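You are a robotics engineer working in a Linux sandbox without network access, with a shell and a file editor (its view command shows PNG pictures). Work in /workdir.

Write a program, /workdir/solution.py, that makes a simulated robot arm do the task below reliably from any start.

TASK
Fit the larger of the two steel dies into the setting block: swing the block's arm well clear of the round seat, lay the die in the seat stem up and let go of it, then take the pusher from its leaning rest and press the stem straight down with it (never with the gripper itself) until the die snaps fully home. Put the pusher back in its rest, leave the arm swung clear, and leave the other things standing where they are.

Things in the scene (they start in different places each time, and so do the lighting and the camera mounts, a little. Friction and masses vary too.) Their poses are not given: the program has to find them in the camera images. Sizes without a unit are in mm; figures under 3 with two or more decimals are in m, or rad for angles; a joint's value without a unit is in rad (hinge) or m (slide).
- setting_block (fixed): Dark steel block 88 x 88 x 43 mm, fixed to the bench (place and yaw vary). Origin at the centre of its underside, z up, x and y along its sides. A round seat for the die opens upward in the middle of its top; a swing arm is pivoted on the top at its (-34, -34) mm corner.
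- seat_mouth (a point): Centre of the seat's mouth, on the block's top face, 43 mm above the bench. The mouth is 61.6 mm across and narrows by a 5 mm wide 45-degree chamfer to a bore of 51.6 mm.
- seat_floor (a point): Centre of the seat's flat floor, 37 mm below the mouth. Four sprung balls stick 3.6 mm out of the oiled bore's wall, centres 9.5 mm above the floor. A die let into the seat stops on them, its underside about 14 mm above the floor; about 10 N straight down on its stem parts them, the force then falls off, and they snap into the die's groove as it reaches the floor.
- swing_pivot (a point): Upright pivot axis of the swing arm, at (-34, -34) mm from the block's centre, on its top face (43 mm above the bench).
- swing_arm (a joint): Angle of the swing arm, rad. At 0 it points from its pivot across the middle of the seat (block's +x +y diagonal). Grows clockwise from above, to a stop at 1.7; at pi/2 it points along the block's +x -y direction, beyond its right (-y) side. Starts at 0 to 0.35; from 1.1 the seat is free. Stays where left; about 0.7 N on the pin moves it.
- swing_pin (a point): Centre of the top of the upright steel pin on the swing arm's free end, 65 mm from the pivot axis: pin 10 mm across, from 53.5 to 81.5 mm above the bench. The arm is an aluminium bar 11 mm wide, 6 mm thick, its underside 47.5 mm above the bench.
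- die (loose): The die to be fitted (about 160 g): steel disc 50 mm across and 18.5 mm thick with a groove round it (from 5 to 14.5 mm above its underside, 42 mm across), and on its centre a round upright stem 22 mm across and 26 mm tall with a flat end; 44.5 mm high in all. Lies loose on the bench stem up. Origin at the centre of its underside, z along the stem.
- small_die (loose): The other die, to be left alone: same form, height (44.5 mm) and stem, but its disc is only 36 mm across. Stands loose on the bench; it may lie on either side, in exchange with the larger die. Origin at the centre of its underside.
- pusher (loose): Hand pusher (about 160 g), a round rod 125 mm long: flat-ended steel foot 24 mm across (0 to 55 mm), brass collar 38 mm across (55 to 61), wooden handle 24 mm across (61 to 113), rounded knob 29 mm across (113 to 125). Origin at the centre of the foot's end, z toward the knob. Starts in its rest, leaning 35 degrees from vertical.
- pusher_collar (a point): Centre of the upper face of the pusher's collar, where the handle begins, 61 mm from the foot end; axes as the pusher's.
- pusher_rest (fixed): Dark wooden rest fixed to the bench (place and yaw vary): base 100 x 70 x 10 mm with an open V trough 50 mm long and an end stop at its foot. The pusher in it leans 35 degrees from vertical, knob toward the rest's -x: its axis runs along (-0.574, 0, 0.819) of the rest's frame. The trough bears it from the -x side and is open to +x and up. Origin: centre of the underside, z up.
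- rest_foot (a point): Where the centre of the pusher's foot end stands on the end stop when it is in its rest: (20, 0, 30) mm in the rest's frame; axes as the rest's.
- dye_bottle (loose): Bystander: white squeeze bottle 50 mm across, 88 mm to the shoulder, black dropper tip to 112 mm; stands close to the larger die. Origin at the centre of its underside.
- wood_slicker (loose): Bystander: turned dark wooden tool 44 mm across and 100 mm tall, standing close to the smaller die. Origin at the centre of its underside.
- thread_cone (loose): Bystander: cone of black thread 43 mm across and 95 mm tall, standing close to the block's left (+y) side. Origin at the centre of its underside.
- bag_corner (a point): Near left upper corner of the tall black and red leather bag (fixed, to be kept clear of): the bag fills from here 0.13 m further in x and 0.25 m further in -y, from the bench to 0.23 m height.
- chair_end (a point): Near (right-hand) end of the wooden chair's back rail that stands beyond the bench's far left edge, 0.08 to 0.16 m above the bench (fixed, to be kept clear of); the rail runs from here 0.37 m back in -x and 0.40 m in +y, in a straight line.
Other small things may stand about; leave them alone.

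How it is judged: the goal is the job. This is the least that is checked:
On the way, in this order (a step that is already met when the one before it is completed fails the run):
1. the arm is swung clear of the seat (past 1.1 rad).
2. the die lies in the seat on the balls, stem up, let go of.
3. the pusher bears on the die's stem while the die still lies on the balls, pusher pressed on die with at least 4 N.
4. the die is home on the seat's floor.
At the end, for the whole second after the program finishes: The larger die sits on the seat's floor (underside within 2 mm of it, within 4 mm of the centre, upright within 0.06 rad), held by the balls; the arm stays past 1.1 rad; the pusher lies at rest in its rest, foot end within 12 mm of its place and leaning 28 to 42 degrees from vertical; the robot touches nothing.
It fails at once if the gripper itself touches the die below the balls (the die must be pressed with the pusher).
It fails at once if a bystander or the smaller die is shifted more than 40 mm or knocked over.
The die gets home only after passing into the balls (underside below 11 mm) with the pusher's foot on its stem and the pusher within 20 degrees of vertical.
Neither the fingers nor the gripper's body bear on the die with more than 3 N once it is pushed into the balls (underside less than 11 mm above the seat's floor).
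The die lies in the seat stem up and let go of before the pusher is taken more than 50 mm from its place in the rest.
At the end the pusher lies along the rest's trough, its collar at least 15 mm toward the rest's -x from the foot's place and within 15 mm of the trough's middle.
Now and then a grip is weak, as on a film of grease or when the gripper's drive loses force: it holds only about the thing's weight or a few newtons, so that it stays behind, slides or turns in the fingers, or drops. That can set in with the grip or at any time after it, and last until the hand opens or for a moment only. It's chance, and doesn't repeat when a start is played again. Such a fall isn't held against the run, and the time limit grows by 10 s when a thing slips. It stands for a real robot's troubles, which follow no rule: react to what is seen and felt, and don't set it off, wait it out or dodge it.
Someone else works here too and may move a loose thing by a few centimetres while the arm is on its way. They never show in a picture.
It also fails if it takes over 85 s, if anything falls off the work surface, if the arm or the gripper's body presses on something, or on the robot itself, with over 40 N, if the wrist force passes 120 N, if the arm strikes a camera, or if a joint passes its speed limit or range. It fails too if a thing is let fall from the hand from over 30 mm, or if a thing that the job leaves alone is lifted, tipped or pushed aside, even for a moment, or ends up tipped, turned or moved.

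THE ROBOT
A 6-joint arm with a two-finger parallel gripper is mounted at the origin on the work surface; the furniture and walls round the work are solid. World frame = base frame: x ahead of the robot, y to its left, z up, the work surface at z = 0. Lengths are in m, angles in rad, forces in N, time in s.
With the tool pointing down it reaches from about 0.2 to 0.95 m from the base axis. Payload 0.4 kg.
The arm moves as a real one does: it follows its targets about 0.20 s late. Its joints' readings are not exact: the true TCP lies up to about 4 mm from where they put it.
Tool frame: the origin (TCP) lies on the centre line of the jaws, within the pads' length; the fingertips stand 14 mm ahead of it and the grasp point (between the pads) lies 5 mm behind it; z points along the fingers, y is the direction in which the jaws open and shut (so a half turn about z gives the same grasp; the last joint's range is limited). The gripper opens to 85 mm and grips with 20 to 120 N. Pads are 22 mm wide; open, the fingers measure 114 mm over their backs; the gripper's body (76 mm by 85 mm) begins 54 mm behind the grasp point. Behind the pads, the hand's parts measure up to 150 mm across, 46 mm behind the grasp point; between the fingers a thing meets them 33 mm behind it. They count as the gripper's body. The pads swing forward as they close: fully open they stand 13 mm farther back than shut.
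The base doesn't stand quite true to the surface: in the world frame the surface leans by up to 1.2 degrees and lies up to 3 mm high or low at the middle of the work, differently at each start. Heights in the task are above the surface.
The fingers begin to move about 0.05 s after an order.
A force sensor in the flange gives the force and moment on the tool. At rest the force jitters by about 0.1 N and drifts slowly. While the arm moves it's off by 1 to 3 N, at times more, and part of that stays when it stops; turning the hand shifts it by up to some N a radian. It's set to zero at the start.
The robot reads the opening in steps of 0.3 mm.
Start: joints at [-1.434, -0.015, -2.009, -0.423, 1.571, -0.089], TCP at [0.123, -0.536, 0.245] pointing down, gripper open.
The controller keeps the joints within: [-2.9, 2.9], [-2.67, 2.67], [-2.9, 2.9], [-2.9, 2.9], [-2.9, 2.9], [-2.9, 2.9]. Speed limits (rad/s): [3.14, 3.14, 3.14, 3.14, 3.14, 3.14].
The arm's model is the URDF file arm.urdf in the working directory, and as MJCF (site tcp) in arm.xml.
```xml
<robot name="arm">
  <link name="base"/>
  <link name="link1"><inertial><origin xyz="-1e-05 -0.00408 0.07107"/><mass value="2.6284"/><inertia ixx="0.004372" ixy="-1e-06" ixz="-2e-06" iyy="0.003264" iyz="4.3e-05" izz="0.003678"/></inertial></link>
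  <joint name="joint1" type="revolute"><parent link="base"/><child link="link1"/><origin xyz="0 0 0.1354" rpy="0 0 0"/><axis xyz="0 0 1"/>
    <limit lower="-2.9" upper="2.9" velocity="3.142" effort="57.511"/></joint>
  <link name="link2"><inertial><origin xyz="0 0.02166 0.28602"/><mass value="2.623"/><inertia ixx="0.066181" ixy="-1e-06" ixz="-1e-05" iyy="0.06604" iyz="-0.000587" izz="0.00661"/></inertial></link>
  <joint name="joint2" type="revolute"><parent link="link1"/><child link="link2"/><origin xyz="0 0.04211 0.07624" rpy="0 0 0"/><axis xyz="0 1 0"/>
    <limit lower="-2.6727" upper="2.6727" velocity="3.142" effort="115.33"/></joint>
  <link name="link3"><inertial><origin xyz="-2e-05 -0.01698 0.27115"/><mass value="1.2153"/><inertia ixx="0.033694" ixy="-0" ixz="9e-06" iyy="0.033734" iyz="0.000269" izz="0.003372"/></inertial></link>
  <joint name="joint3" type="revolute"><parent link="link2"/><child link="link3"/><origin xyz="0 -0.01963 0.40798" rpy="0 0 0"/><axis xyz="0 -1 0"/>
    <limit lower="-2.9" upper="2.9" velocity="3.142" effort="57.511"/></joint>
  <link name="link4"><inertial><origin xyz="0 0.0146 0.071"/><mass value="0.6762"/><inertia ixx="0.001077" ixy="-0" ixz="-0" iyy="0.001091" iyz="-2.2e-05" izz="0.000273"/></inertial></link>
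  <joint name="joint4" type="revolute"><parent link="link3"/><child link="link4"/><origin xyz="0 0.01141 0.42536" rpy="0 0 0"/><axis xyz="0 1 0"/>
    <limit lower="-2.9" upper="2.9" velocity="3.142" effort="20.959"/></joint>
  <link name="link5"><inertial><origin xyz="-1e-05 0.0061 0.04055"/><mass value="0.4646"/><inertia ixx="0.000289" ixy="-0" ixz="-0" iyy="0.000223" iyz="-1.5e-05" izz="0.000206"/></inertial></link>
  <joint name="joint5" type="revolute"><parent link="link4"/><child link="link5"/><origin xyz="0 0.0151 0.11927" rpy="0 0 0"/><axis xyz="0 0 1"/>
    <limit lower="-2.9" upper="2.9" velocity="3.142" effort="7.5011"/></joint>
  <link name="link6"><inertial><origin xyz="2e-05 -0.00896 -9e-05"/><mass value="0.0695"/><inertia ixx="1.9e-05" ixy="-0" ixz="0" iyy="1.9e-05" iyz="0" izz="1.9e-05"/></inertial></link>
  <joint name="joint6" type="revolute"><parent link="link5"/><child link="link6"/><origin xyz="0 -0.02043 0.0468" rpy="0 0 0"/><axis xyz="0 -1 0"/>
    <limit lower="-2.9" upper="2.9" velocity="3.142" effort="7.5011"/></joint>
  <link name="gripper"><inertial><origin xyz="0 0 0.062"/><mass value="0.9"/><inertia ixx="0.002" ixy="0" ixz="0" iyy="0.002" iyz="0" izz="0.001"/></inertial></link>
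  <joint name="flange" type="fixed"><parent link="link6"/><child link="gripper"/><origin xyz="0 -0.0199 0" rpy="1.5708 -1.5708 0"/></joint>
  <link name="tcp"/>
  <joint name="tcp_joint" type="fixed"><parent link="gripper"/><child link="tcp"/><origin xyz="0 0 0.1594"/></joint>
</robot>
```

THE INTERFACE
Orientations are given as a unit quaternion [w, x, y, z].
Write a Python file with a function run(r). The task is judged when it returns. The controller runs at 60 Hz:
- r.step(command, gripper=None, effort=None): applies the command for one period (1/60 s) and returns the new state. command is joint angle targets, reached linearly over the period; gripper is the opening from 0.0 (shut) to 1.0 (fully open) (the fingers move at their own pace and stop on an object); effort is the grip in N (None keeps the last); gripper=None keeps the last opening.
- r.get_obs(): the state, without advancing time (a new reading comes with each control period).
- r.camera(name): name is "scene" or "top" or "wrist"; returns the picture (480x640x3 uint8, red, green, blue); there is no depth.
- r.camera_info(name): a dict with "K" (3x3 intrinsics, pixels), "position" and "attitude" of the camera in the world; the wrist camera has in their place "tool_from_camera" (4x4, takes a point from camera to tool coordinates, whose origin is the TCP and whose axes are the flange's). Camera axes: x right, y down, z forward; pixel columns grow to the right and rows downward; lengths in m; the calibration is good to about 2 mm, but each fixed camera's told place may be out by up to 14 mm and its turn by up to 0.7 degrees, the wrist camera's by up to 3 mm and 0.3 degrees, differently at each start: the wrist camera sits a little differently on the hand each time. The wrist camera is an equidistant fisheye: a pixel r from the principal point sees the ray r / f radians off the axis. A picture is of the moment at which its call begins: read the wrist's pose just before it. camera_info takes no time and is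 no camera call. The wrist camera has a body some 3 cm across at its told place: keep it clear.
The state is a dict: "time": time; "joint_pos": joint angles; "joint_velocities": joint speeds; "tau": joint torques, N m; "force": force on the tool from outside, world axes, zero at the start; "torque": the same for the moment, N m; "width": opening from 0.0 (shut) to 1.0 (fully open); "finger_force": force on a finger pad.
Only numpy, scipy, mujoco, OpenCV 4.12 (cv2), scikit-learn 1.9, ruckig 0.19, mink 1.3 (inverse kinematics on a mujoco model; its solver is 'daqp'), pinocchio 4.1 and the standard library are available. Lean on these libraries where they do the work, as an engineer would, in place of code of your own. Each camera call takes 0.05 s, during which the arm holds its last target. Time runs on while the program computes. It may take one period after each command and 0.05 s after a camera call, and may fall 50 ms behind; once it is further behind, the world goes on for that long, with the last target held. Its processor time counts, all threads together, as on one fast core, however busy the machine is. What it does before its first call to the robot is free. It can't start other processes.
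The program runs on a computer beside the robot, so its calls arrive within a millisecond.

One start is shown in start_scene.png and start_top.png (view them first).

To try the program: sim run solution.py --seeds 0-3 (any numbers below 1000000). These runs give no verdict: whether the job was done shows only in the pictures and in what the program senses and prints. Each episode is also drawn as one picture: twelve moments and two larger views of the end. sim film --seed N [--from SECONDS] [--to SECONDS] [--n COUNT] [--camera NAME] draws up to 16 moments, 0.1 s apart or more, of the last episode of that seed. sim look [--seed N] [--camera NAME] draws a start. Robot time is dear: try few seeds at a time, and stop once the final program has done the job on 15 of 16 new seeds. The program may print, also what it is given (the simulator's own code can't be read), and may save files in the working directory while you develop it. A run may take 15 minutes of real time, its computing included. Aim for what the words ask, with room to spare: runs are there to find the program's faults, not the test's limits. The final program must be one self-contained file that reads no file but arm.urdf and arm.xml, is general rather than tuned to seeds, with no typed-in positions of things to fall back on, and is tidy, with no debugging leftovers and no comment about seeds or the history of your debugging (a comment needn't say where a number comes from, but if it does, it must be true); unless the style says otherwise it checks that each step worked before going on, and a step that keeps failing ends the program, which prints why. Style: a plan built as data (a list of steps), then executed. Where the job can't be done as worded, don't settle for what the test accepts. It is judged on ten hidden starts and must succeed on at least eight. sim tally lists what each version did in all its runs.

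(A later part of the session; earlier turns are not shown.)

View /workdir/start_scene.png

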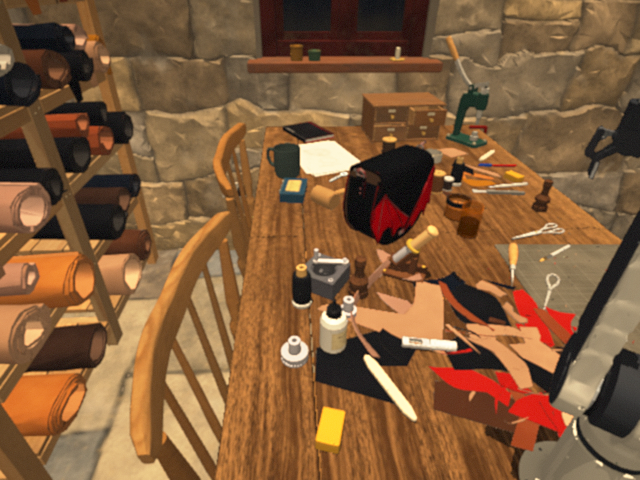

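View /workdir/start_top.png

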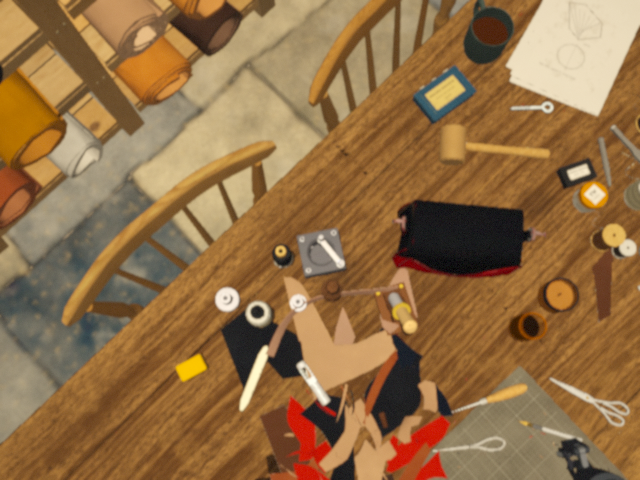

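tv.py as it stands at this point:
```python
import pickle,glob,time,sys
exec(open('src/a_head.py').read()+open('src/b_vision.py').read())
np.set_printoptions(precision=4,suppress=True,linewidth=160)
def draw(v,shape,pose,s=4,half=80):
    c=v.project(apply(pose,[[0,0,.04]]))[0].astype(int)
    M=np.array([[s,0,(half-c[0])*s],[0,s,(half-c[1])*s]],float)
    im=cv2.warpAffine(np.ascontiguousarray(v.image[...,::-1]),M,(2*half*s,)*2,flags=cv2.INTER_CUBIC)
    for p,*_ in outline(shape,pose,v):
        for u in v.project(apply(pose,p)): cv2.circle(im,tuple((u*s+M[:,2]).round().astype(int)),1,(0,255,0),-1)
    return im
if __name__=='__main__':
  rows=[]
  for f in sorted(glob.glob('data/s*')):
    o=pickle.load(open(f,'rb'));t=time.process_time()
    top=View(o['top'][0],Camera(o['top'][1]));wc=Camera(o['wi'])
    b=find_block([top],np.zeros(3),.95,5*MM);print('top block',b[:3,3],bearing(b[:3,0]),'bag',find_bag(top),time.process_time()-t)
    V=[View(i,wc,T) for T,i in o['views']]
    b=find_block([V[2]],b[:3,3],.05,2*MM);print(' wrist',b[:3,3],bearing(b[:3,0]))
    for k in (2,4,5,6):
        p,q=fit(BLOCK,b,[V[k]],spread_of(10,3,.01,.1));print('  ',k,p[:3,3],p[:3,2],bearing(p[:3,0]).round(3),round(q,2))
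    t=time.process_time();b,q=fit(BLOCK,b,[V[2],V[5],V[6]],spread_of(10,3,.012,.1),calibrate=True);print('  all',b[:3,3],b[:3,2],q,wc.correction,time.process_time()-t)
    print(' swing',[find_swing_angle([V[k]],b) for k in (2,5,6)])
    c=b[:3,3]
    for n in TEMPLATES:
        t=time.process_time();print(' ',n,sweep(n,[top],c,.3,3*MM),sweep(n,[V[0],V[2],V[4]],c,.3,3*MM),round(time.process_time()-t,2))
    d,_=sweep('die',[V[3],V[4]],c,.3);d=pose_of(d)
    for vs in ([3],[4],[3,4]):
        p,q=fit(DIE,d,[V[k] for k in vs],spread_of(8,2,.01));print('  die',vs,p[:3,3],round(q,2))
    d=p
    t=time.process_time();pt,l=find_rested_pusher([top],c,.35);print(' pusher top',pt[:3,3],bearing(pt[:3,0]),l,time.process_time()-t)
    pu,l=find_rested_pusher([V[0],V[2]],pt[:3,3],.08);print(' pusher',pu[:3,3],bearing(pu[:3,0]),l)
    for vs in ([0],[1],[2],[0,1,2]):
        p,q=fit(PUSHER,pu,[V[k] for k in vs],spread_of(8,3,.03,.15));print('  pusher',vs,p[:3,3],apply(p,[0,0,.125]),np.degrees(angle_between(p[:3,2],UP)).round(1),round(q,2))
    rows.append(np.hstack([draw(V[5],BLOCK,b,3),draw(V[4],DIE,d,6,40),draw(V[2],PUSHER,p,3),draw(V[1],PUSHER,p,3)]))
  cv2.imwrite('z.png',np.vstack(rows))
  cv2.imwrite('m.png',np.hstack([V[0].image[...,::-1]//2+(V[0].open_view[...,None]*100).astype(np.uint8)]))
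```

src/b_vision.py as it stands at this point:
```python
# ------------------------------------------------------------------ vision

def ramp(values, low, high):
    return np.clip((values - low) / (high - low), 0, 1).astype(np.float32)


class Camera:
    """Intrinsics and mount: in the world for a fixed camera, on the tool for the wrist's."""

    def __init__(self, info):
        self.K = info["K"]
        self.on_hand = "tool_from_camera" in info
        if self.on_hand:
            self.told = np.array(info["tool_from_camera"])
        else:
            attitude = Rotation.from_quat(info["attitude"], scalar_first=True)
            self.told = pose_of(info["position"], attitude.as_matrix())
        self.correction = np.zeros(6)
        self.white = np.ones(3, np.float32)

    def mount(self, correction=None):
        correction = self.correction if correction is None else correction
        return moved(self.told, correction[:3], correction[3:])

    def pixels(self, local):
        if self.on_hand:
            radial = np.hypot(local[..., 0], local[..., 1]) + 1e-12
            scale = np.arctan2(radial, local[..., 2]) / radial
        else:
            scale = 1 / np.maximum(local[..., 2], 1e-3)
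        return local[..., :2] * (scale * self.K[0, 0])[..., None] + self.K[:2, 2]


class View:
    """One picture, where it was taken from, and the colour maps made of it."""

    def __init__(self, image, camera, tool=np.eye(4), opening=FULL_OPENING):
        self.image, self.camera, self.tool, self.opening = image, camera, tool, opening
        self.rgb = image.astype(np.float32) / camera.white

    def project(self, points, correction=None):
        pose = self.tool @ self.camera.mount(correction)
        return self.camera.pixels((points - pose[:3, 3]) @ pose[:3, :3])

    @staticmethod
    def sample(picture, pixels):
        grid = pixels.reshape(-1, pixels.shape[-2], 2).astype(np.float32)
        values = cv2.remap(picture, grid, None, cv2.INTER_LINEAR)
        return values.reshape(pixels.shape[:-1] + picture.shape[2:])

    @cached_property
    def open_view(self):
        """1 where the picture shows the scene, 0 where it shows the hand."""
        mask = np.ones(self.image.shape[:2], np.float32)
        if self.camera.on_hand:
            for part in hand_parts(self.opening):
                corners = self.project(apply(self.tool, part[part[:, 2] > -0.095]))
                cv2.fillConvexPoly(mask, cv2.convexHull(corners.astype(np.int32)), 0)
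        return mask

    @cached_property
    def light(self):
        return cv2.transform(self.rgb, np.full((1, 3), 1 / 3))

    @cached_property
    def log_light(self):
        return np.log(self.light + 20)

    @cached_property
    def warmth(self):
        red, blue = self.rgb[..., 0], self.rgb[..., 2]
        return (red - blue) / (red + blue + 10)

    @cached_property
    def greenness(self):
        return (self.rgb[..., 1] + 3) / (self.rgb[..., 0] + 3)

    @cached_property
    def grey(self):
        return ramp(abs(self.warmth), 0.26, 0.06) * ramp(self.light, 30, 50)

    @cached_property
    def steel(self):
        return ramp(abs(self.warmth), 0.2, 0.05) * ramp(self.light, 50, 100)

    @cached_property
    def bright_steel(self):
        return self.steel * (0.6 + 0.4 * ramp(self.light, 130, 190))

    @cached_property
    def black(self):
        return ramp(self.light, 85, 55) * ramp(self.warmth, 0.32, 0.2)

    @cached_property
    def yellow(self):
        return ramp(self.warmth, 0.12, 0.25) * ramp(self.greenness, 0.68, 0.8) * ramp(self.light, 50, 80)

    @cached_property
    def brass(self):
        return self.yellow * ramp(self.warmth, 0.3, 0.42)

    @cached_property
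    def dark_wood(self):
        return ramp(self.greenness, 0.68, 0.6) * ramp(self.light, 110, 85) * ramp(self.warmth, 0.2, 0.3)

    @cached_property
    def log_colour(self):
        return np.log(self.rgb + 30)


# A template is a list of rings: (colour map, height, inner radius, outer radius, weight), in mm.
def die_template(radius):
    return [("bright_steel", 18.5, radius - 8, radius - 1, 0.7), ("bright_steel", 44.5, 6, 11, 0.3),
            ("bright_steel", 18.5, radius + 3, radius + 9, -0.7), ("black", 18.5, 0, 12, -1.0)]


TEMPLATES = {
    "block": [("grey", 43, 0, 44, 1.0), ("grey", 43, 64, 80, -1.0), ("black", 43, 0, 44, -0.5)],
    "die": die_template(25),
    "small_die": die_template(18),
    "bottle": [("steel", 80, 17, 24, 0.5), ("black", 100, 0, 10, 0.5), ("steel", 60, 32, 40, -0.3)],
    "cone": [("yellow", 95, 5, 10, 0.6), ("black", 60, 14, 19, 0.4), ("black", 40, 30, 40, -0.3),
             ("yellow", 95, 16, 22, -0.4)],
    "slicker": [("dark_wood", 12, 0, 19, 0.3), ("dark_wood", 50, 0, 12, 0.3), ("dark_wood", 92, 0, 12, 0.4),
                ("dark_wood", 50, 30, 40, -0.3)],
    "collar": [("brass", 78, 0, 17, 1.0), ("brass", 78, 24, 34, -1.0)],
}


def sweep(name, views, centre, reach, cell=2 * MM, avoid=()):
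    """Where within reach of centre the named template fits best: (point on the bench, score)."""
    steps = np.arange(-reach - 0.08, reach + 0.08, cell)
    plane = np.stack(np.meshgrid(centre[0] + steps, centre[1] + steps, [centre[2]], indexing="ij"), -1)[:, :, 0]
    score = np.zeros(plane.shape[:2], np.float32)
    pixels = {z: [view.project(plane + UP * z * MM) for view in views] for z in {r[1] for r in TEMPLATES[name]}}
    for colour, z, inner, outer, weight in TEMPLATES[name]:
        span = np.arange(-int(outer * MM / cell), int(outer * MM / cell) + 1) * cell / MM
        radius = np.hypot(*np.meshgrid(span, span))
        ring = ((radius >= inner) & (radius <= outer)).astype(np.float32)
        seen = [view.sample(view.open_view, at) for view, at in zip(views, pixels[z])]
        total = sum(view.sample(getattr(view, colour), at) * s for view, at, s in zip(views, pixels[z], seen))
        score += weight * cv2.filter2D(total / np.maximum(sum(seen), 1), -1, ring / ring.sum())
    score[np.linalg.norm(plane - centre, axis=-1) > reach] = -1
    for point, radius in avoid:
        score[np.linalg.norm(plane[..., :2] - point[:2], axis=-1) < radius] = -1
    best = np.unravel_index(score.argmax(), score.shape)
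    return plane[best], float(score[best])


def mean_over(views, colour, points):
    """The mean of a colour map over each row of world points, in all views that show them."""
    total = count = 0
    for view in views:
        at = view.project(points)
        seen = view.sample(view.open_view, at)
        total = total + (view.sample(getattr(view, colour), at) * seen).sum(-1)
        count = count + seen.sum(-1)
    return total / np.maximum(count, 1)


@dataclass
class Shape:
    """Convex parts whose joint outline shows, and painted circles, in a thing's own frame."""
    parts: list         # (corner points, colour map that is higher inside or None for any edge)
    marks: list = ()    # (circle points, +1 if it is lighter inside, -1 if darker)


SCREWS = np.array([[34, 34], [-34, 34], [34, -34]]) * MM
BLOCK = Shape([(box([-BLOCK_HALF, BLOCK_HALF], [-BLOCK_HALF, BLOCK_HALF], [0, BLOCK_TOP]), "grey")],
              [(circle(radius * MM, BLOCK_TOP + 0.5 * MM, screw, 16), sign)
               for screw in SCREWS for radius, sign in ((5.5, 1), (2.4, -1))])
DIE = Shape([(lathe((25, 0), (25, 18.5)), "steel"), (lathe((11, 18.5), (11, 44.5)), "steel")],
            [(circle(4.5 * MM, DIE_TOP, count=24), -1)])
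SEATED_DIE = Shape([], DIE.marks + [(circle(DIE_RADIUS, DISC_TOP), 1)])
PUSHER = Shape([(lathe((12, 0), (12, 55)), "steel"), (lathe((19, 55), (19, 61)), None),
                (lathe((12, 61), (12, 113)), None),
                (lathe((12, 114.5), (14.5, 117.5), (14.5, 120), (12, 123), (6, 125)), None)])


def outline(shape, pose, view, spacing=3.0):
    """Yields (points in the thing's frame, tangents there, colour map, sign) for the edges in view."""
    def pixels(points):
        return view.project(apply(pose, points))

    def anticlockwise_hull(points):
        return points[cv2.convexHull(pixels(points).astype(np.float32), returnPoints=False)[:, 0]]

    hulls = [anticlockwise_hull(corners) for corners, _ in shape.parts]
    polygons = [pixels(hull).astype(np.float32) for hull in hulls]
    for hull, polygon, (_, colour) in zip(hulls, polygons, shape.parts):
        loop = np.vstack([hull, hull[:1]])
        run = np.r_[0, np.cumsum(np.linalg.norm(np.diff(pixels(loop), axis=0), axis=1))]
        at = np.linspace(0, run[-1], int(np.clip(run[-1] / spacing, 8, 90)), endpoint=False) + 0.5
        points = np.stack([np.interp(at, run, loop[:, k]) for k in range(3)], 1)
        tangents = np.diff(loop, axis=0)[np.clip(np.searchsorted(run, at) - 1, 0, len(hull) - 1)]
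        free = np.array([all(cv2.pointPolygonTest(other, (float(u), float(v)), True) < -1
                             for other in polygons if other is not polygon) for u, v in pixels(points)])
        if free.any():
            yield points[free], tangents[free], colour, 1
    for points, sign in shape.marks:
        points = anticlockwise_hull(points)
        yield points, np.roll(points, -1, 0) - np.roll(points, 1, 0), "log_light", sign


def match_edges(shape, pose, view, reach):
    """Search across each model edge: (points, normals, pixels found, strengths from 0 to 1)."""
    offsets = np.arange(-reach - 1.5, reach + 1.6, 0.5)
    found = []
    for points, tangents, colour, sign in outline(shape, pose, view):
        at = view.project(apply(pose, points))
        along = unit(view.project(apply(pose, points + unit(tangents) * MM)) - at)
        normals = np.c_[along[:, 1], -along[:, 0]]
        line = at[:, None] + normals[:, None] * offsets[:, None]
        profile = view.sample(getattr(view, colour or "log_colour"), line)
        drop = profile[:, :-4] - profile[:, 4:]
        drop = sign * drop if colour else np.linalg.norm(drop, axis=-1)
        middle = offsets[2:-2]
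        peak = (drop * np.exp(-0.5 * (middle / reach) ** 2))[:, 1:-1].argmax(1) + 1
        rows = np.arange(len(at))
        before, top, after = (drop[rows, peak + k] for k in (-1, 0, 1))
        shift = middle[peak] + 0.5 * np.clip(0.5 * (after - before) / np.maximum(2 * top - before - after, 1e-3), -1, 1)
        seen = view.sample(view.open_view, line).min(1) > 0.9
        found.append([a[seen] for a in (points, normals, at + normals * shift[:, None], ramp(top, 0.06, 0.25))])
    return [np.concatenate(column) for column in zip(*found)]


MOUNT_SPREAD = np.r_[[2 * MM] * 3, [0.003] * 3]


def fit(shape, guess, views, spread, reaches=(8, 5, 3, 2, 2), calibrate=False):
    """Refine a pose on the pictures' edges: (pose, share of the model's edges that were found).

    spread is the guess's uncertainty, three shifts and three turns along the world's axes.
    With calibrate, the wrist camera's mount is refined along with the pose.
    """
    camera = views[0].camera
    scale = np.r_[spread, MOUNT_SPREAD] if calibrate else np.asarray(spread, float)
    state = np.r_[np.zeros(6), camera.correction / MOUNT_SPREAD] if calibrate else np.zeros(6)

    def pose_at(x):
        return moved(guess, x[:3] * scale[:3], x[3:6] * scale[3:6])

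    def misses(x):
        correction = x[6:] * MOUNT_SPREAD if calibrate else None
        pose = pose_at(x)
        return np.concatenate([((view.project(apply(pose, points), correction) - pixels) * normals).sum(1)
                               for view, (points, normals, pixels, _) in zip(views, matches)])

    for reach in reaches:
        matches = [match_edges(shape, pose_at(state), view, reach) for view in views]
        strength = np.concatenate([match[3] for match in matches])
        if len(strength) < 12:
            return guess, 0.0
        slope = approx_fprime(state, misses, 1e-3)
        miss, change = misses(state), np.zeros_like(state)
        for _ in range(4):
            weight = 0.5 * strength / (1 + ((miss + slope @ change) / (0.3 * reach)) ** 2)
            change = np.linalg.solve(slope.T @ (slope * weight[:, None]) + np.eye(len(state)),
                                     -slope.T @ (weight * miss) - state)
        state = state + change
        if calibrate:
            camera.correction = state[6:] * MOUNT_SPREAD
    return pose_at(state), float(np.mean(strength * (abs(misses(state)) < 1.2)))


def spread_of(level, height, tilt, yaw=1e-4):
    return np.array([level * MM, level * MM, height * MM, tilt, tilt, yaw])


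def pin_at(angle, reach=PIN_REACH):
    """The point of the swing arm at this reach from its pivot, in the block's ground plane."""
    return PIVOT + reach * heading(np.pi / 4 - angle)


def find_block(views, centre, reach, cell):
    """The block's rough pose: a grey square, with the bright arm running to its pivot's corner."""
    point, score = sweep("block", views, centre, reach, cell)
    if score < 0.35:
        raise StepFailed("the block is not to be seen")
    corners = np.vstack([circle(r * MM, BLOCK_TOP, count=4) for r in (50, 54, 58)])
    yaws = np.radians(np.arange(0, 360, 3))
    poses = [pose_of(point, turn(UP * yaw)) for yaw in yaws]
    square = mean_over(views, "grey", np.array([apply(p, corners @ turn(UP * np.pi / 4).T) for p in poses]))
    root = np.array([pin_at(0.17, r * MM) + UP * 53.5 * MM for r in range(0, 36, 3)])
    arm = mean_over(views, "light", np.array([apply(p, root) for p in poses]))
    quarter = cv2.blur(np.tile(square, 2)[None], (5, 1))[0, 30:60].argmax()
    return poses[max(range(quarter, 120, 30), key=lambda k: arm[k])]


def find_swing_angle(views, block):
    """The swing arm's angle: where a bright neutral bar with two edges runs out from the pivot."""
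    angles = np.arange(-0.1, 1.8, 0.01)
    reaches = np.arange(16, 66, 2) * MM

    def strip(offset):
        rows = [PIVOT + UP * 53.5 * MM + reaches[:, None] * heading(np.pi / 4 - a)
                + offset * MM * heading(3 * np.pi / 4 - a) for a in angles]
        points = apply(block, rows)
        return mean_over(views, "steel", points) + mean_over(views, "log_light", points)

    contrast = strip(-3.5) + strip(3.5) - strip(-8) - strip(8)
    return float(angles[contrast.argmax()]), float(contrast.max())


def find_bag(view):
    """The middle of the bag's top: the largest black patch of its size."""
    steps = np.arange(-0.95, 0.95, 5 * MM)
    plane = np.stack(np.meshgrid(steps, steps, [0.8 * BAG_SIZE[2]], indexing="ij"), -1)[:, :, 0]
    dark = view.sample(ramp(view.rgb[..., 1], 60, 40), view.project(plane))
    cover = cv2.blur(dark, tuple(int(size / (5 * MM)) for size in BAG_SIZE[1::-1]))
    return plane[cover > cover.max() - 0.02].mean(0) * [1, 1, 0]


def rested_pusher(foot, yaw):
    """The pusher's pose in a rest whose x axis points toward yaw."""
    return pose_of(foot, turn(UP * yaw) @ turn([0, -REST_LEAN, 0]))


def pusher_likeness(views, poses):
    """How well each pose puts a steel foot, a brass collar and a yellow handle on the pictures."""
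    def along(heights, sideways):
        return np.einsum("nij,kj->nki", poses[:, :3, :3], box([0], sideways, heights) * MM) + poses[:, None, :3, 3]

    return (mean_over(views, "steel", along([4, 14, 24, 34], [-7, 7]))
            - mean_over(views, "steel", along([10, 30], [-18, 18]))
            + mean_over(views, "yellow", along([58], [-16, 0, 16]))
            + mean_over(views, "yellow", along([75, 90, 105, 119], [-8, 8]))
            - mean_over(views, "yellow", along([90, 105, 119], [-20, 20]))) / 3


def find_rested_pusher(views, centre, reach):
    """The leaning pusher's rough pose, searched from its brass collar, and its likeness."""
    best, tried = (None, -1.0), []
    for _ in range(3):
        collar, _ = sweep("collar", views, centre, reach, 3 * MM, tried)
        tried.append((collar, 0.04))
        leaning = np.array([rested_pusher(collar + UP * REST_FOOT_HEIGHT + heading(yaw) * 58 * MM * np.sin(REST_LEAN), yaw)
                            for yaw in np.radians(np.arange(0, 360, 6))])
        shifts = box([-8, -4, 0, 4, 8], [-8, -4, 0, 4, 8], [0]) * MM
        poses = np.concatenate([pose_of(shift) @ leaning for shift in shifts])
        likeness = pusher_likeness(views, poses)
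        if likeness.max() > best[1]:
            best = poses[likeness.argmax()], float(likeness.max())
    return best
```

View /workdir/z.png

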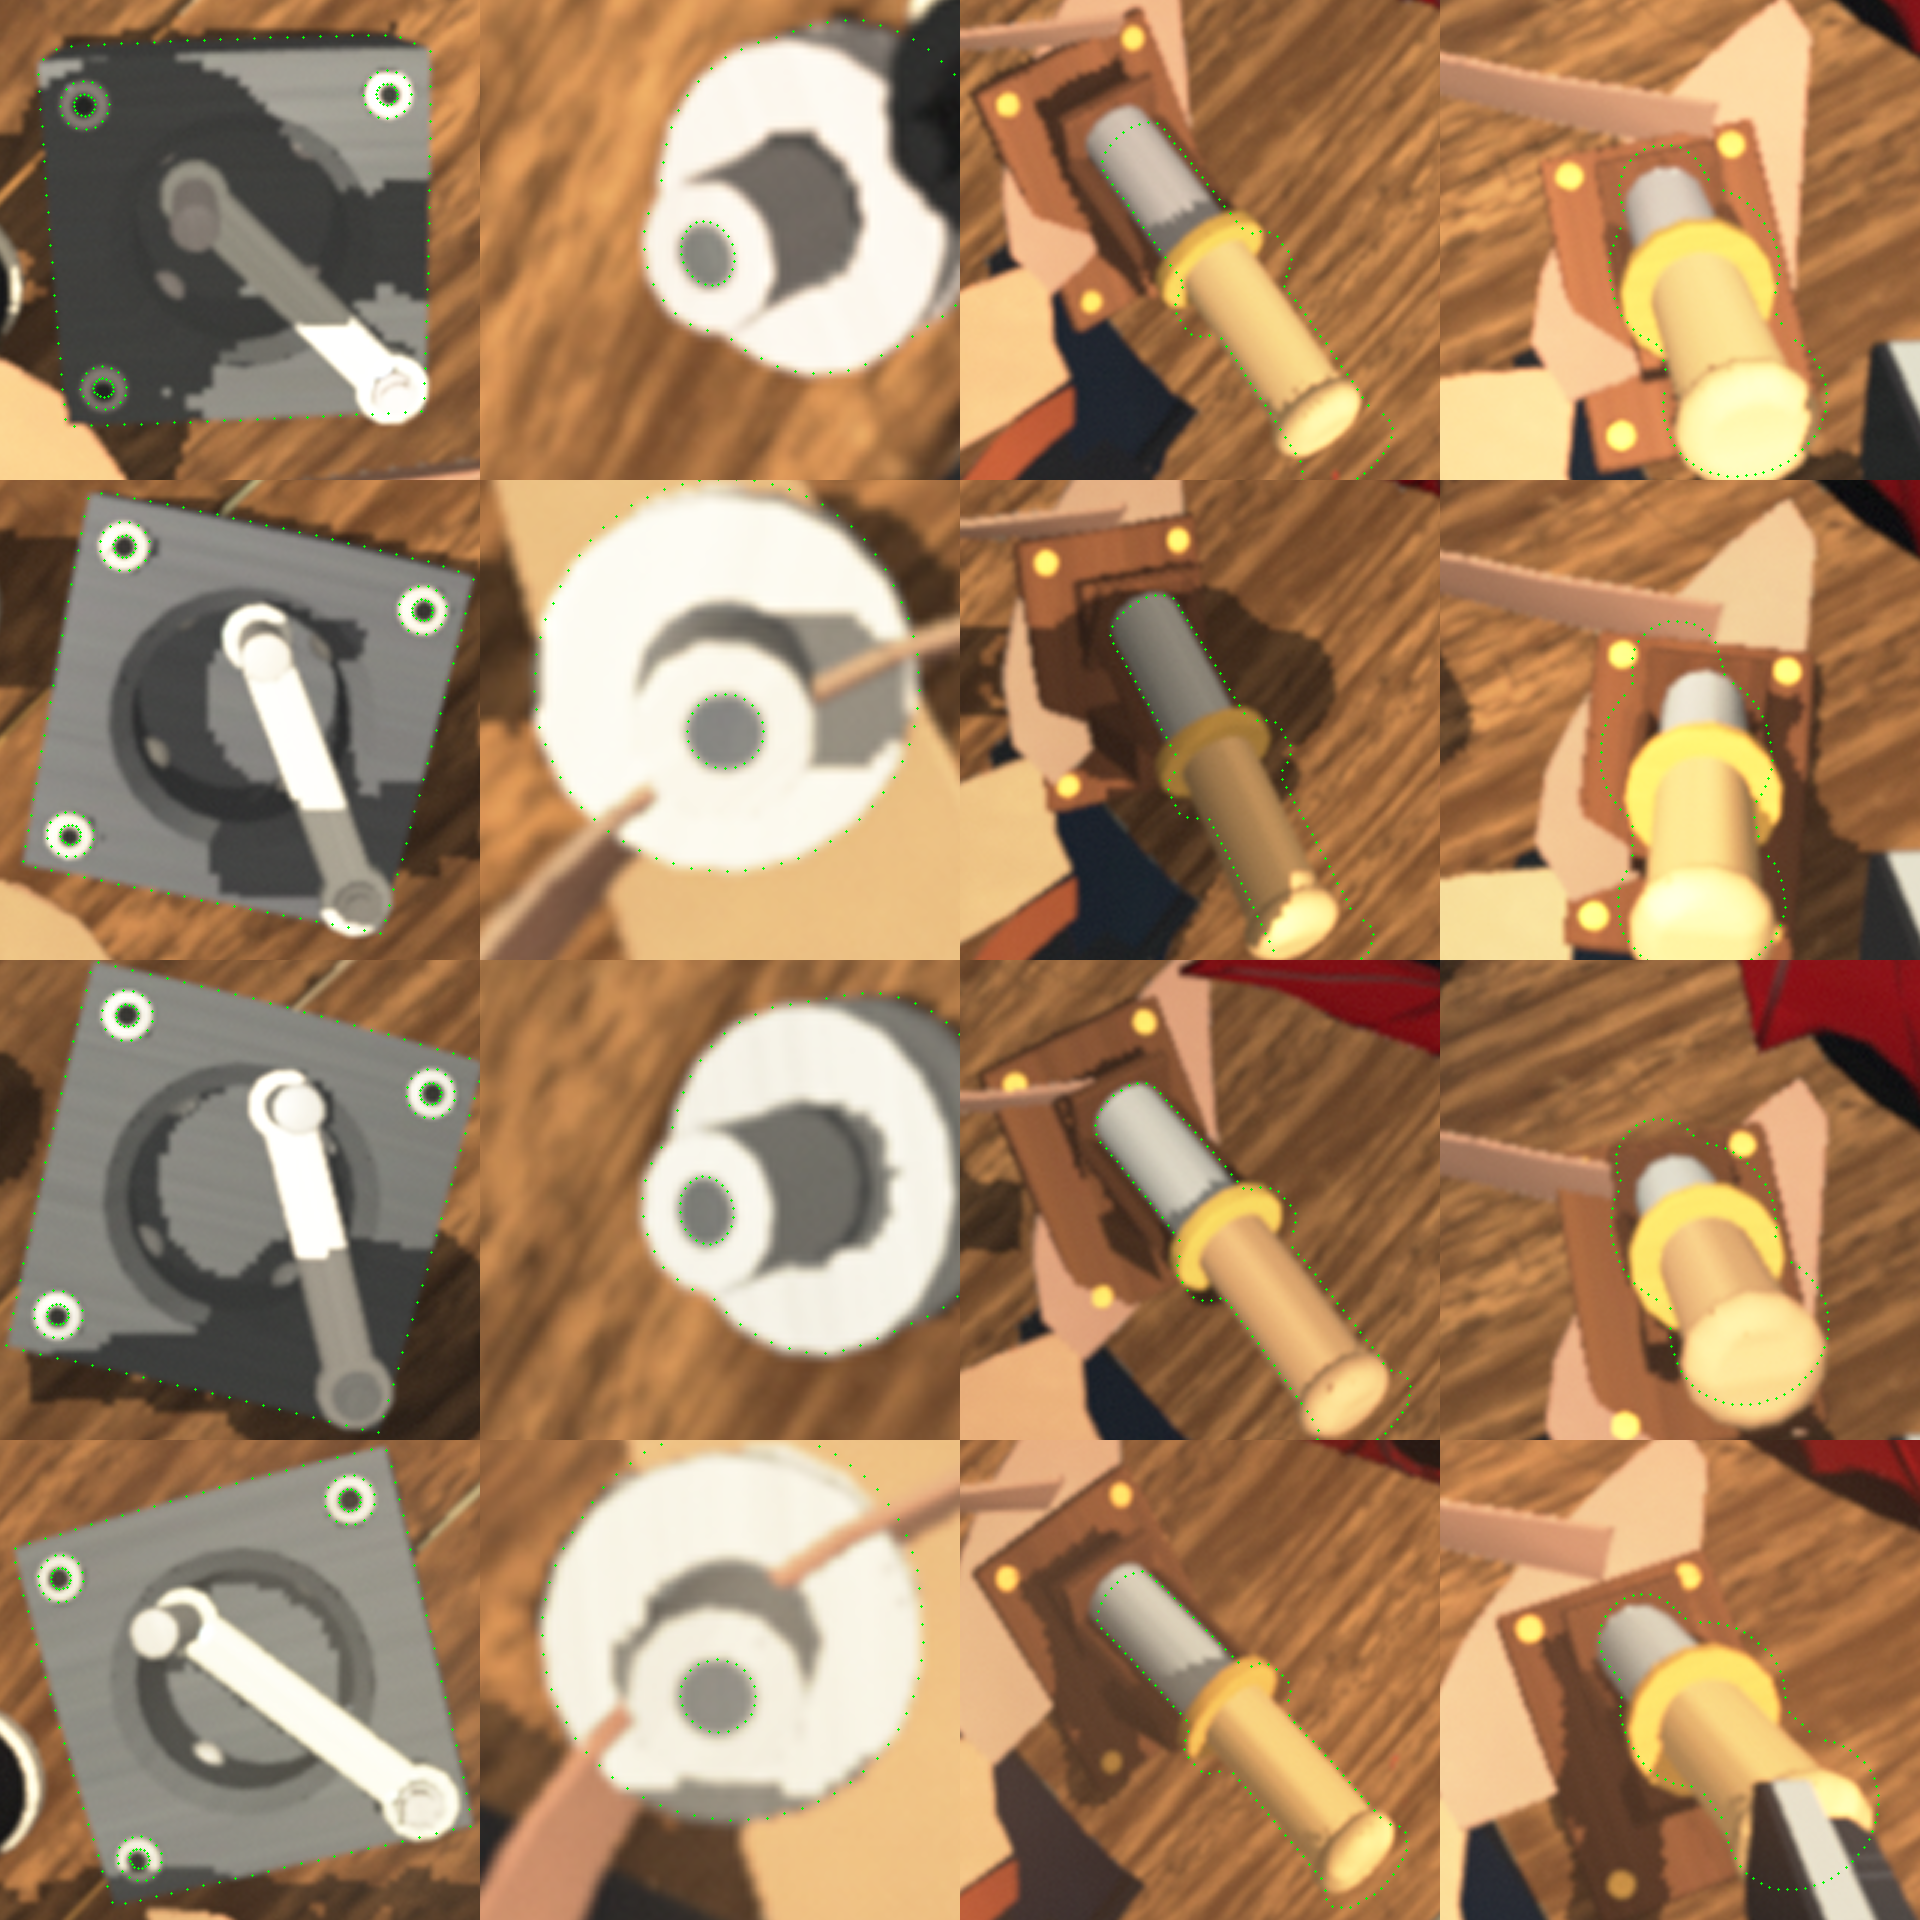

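```bash
cd /workdir; python - <<'E'
s=open('src/b_vision.py').read()
s=s.replace('''        return mean_over(views, "steel", points) + mean_over(views, "log_light", points)

    contrast = strip(-3.5) + strip(3.5) - strip(-8) - strip(8)''','''        return 0.5 * mean_over(views, "grey", points) + mean_over(views, "log_light", points)

    inside, outside = [strip(-3.5), strip(3.5)], [strip(-8), strip(8)]
    contrast = np.minimum(inside[0] - outside[0], inside[1] - outside[1])''')
s=s.replace("ramp(self.greenness, 0.68, 0.6) * ramp(self.light, 110, 85)","ramp(abs(self.greenness - 0.53), 0.15, 0.07) * ramp(self.light, 110, 85)")
open('src/b_vision.py','w').write(s)
s=open('tv.py').read()
s=s.replace("pt[:3,3],.08","pt[:3,3]*[1,1,0],.08")
s=s.replace("draw(V[5],BLOCK,b,3),draw(V[4],DIE,d,6,40),","draw(V[0],PUSHER,p,3),")
s=s.replace("    d,_=sweep('die'","    sd=sweep('small_die',[top],c,.3)[0];print('  slick',sweep('slicker',[top],sd,.11),sweep('slicker',[V[0],V[2],V[4]],sd,.12))\n    d,_=sweep('die'")
open('tv.py','w').write(s)
E
OMP_NUM_THREADS=1 python tv.py | grep -E "swing|pusher|slick "
```

View /workdir/z.png

```text
 swing [(0.049999999999999906, 0.5279808044433594), (0.019999999999999934, 0.5189857482910156), (0.039999999999999925, 0.4782676696777344)]
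  slick (array([ 0.4218, -0.1694, -0.0026]), 0.4670560359954834) (array([ 0.4158, -0.1574, -0.0026]), 0.11757279932498932)
 pusher top [ 0.4396 -0.2757  0.0274] 0.5235987755982988 0.8713471293449402 0.14611517500000026
 pusher [ 0.436  -0.2692  0.03  ] 0.4188790204786391 0.8705649971961975
  pusher [0] [ 0.4328 -0.2685  0.0269] [ 0.3695 -0.3029  0.1291] 35.2 0.86
  pusher [1] [ 0.4308 -0.2689  0.0275] [ 0.3659 -0.3037  0.1285] 36.1 0.93
  pusher [2] [ 0.434  -0.2689  0.0265] [ 0.3699 -0.3031  0.1282] 35.6 0.87
  pusher [0, 1, 2] [ 0.4332 -0.2688  0.0261] [ 0.3697 -0.303   0.1282] 35.3 0.76
 swing [(0.18999999999999986, 0.6467909812927246), (0.20999999999999983, 0.724036693572998), (0.17999999999999985, 0.7553896903991699)]
  slick (array([ 0.4523,  0.0147, -0.0016]), 0.5722716450691223) (array([ 0.4443,  0.0087, -0.0016]), 0.18741369247436523)
 pusher top [ 0.4509 -0.2734  0.0284] 0.20943951023931956 0.8099737763404846 0.17960583099999994
 pusher [ 0.4374 -0.2765  0.03  ] 0.20943951023931956 0.8034372925758362
  pusher [0] [ 0.4355 -0.278   0.0275] [ 0.3658 -0.293   0.1302] 34.8 0.98
  pusher [1] [ 0.4345 -0.2777  0.0269] [ 0.3646 -0.2933  0.1293] 35.0 1.0
  pusher [2] [ 0.4368 -0.2785  0.0275] [ 0.366  -0.2926  0.1296] 35.3 0.92
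  pusher [0, 1, 2] [ 0.4359 -0.2783  0.027 ] [ 0.3657 -0.293   0.1294] 35.0 0.9
 swing [(0.2599999999999998, 0.6713614463806152), (0.2699999999999998, 0.6419634819030762), (0.2499999999999998, 0.7131099700927734)]
  slick (array([ 0.483 , -0.1213,  0.0013]), 0.45833176374435425) (array([ 0.475 , -0.1253,  0.0013]), 0.2013286054134369)
 pusher top [ 0.4698 -0.2527  0.0313] 0.5235987755982988 0.8162069916725159 0.1642156330000013
 pusher [ 0.4616 -0.2581  0.03  ] 0.5235987755982988 0.8223242163658142
  pusher [0] [ 0.4604 -0.2584  0.0288] [ 0.3966 -0.2931  0.1306] 35.5 0.99
  pusher [1] [ 0.461  -0.258   0.0274] [ 0.3971 -0.2925  0.1292] 35.5 0.97
  pusher [2] [ 0.4613 -0.2588  0.0297] [ 0.3971 -0.2939  0.1311] 35.8 0.99
  pusher [0, 1, 2] [ 0.4606 -0.2586  0.0303] [ 0.397  -0.2926  0.1324] 35.2 0.9
 swing [(0.0999999999999999, 0.6537213325500488), (0.13999999999999987, 0.5177412033081055), (0.1099999999999999, 0.6025023460388184)]
  slick (array([ 0.4054,  0.0609, -0.001 ]), 0.4946156144142151) (array([ 0.4154,  0.0409, -0.001 ]), 0.3060597777366638)
 pusher top [ 0.4333 -0.2676  0.029 ] 0.6283185307179586 0.8063235878944397 0.1752993870000008
 pusher [ 0.4382 -0.29    0.03  ] 0.6283185307179586 0.7728384137153625
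  pusher [0] [ 0.4366 -0.2911  0.0278] [ 0.3797 -0.3353  0.1299] 35.2 0.9
  pusher [1] [ 0.4365 -0.291   0.0288] [ 0.3801 -0.334   0.1318] 34.6 1.0
  pusher [2] [ 0.4374 -0.2922  0.031 ] [ 0.3806 -0.3356  0.1336] 34.9 0.82
  pusher [0, 1, 2] [ 0.4363 -0.2913  0.0307] [ 0.381  -0.3341  0.1344] 34.0 0.72
```

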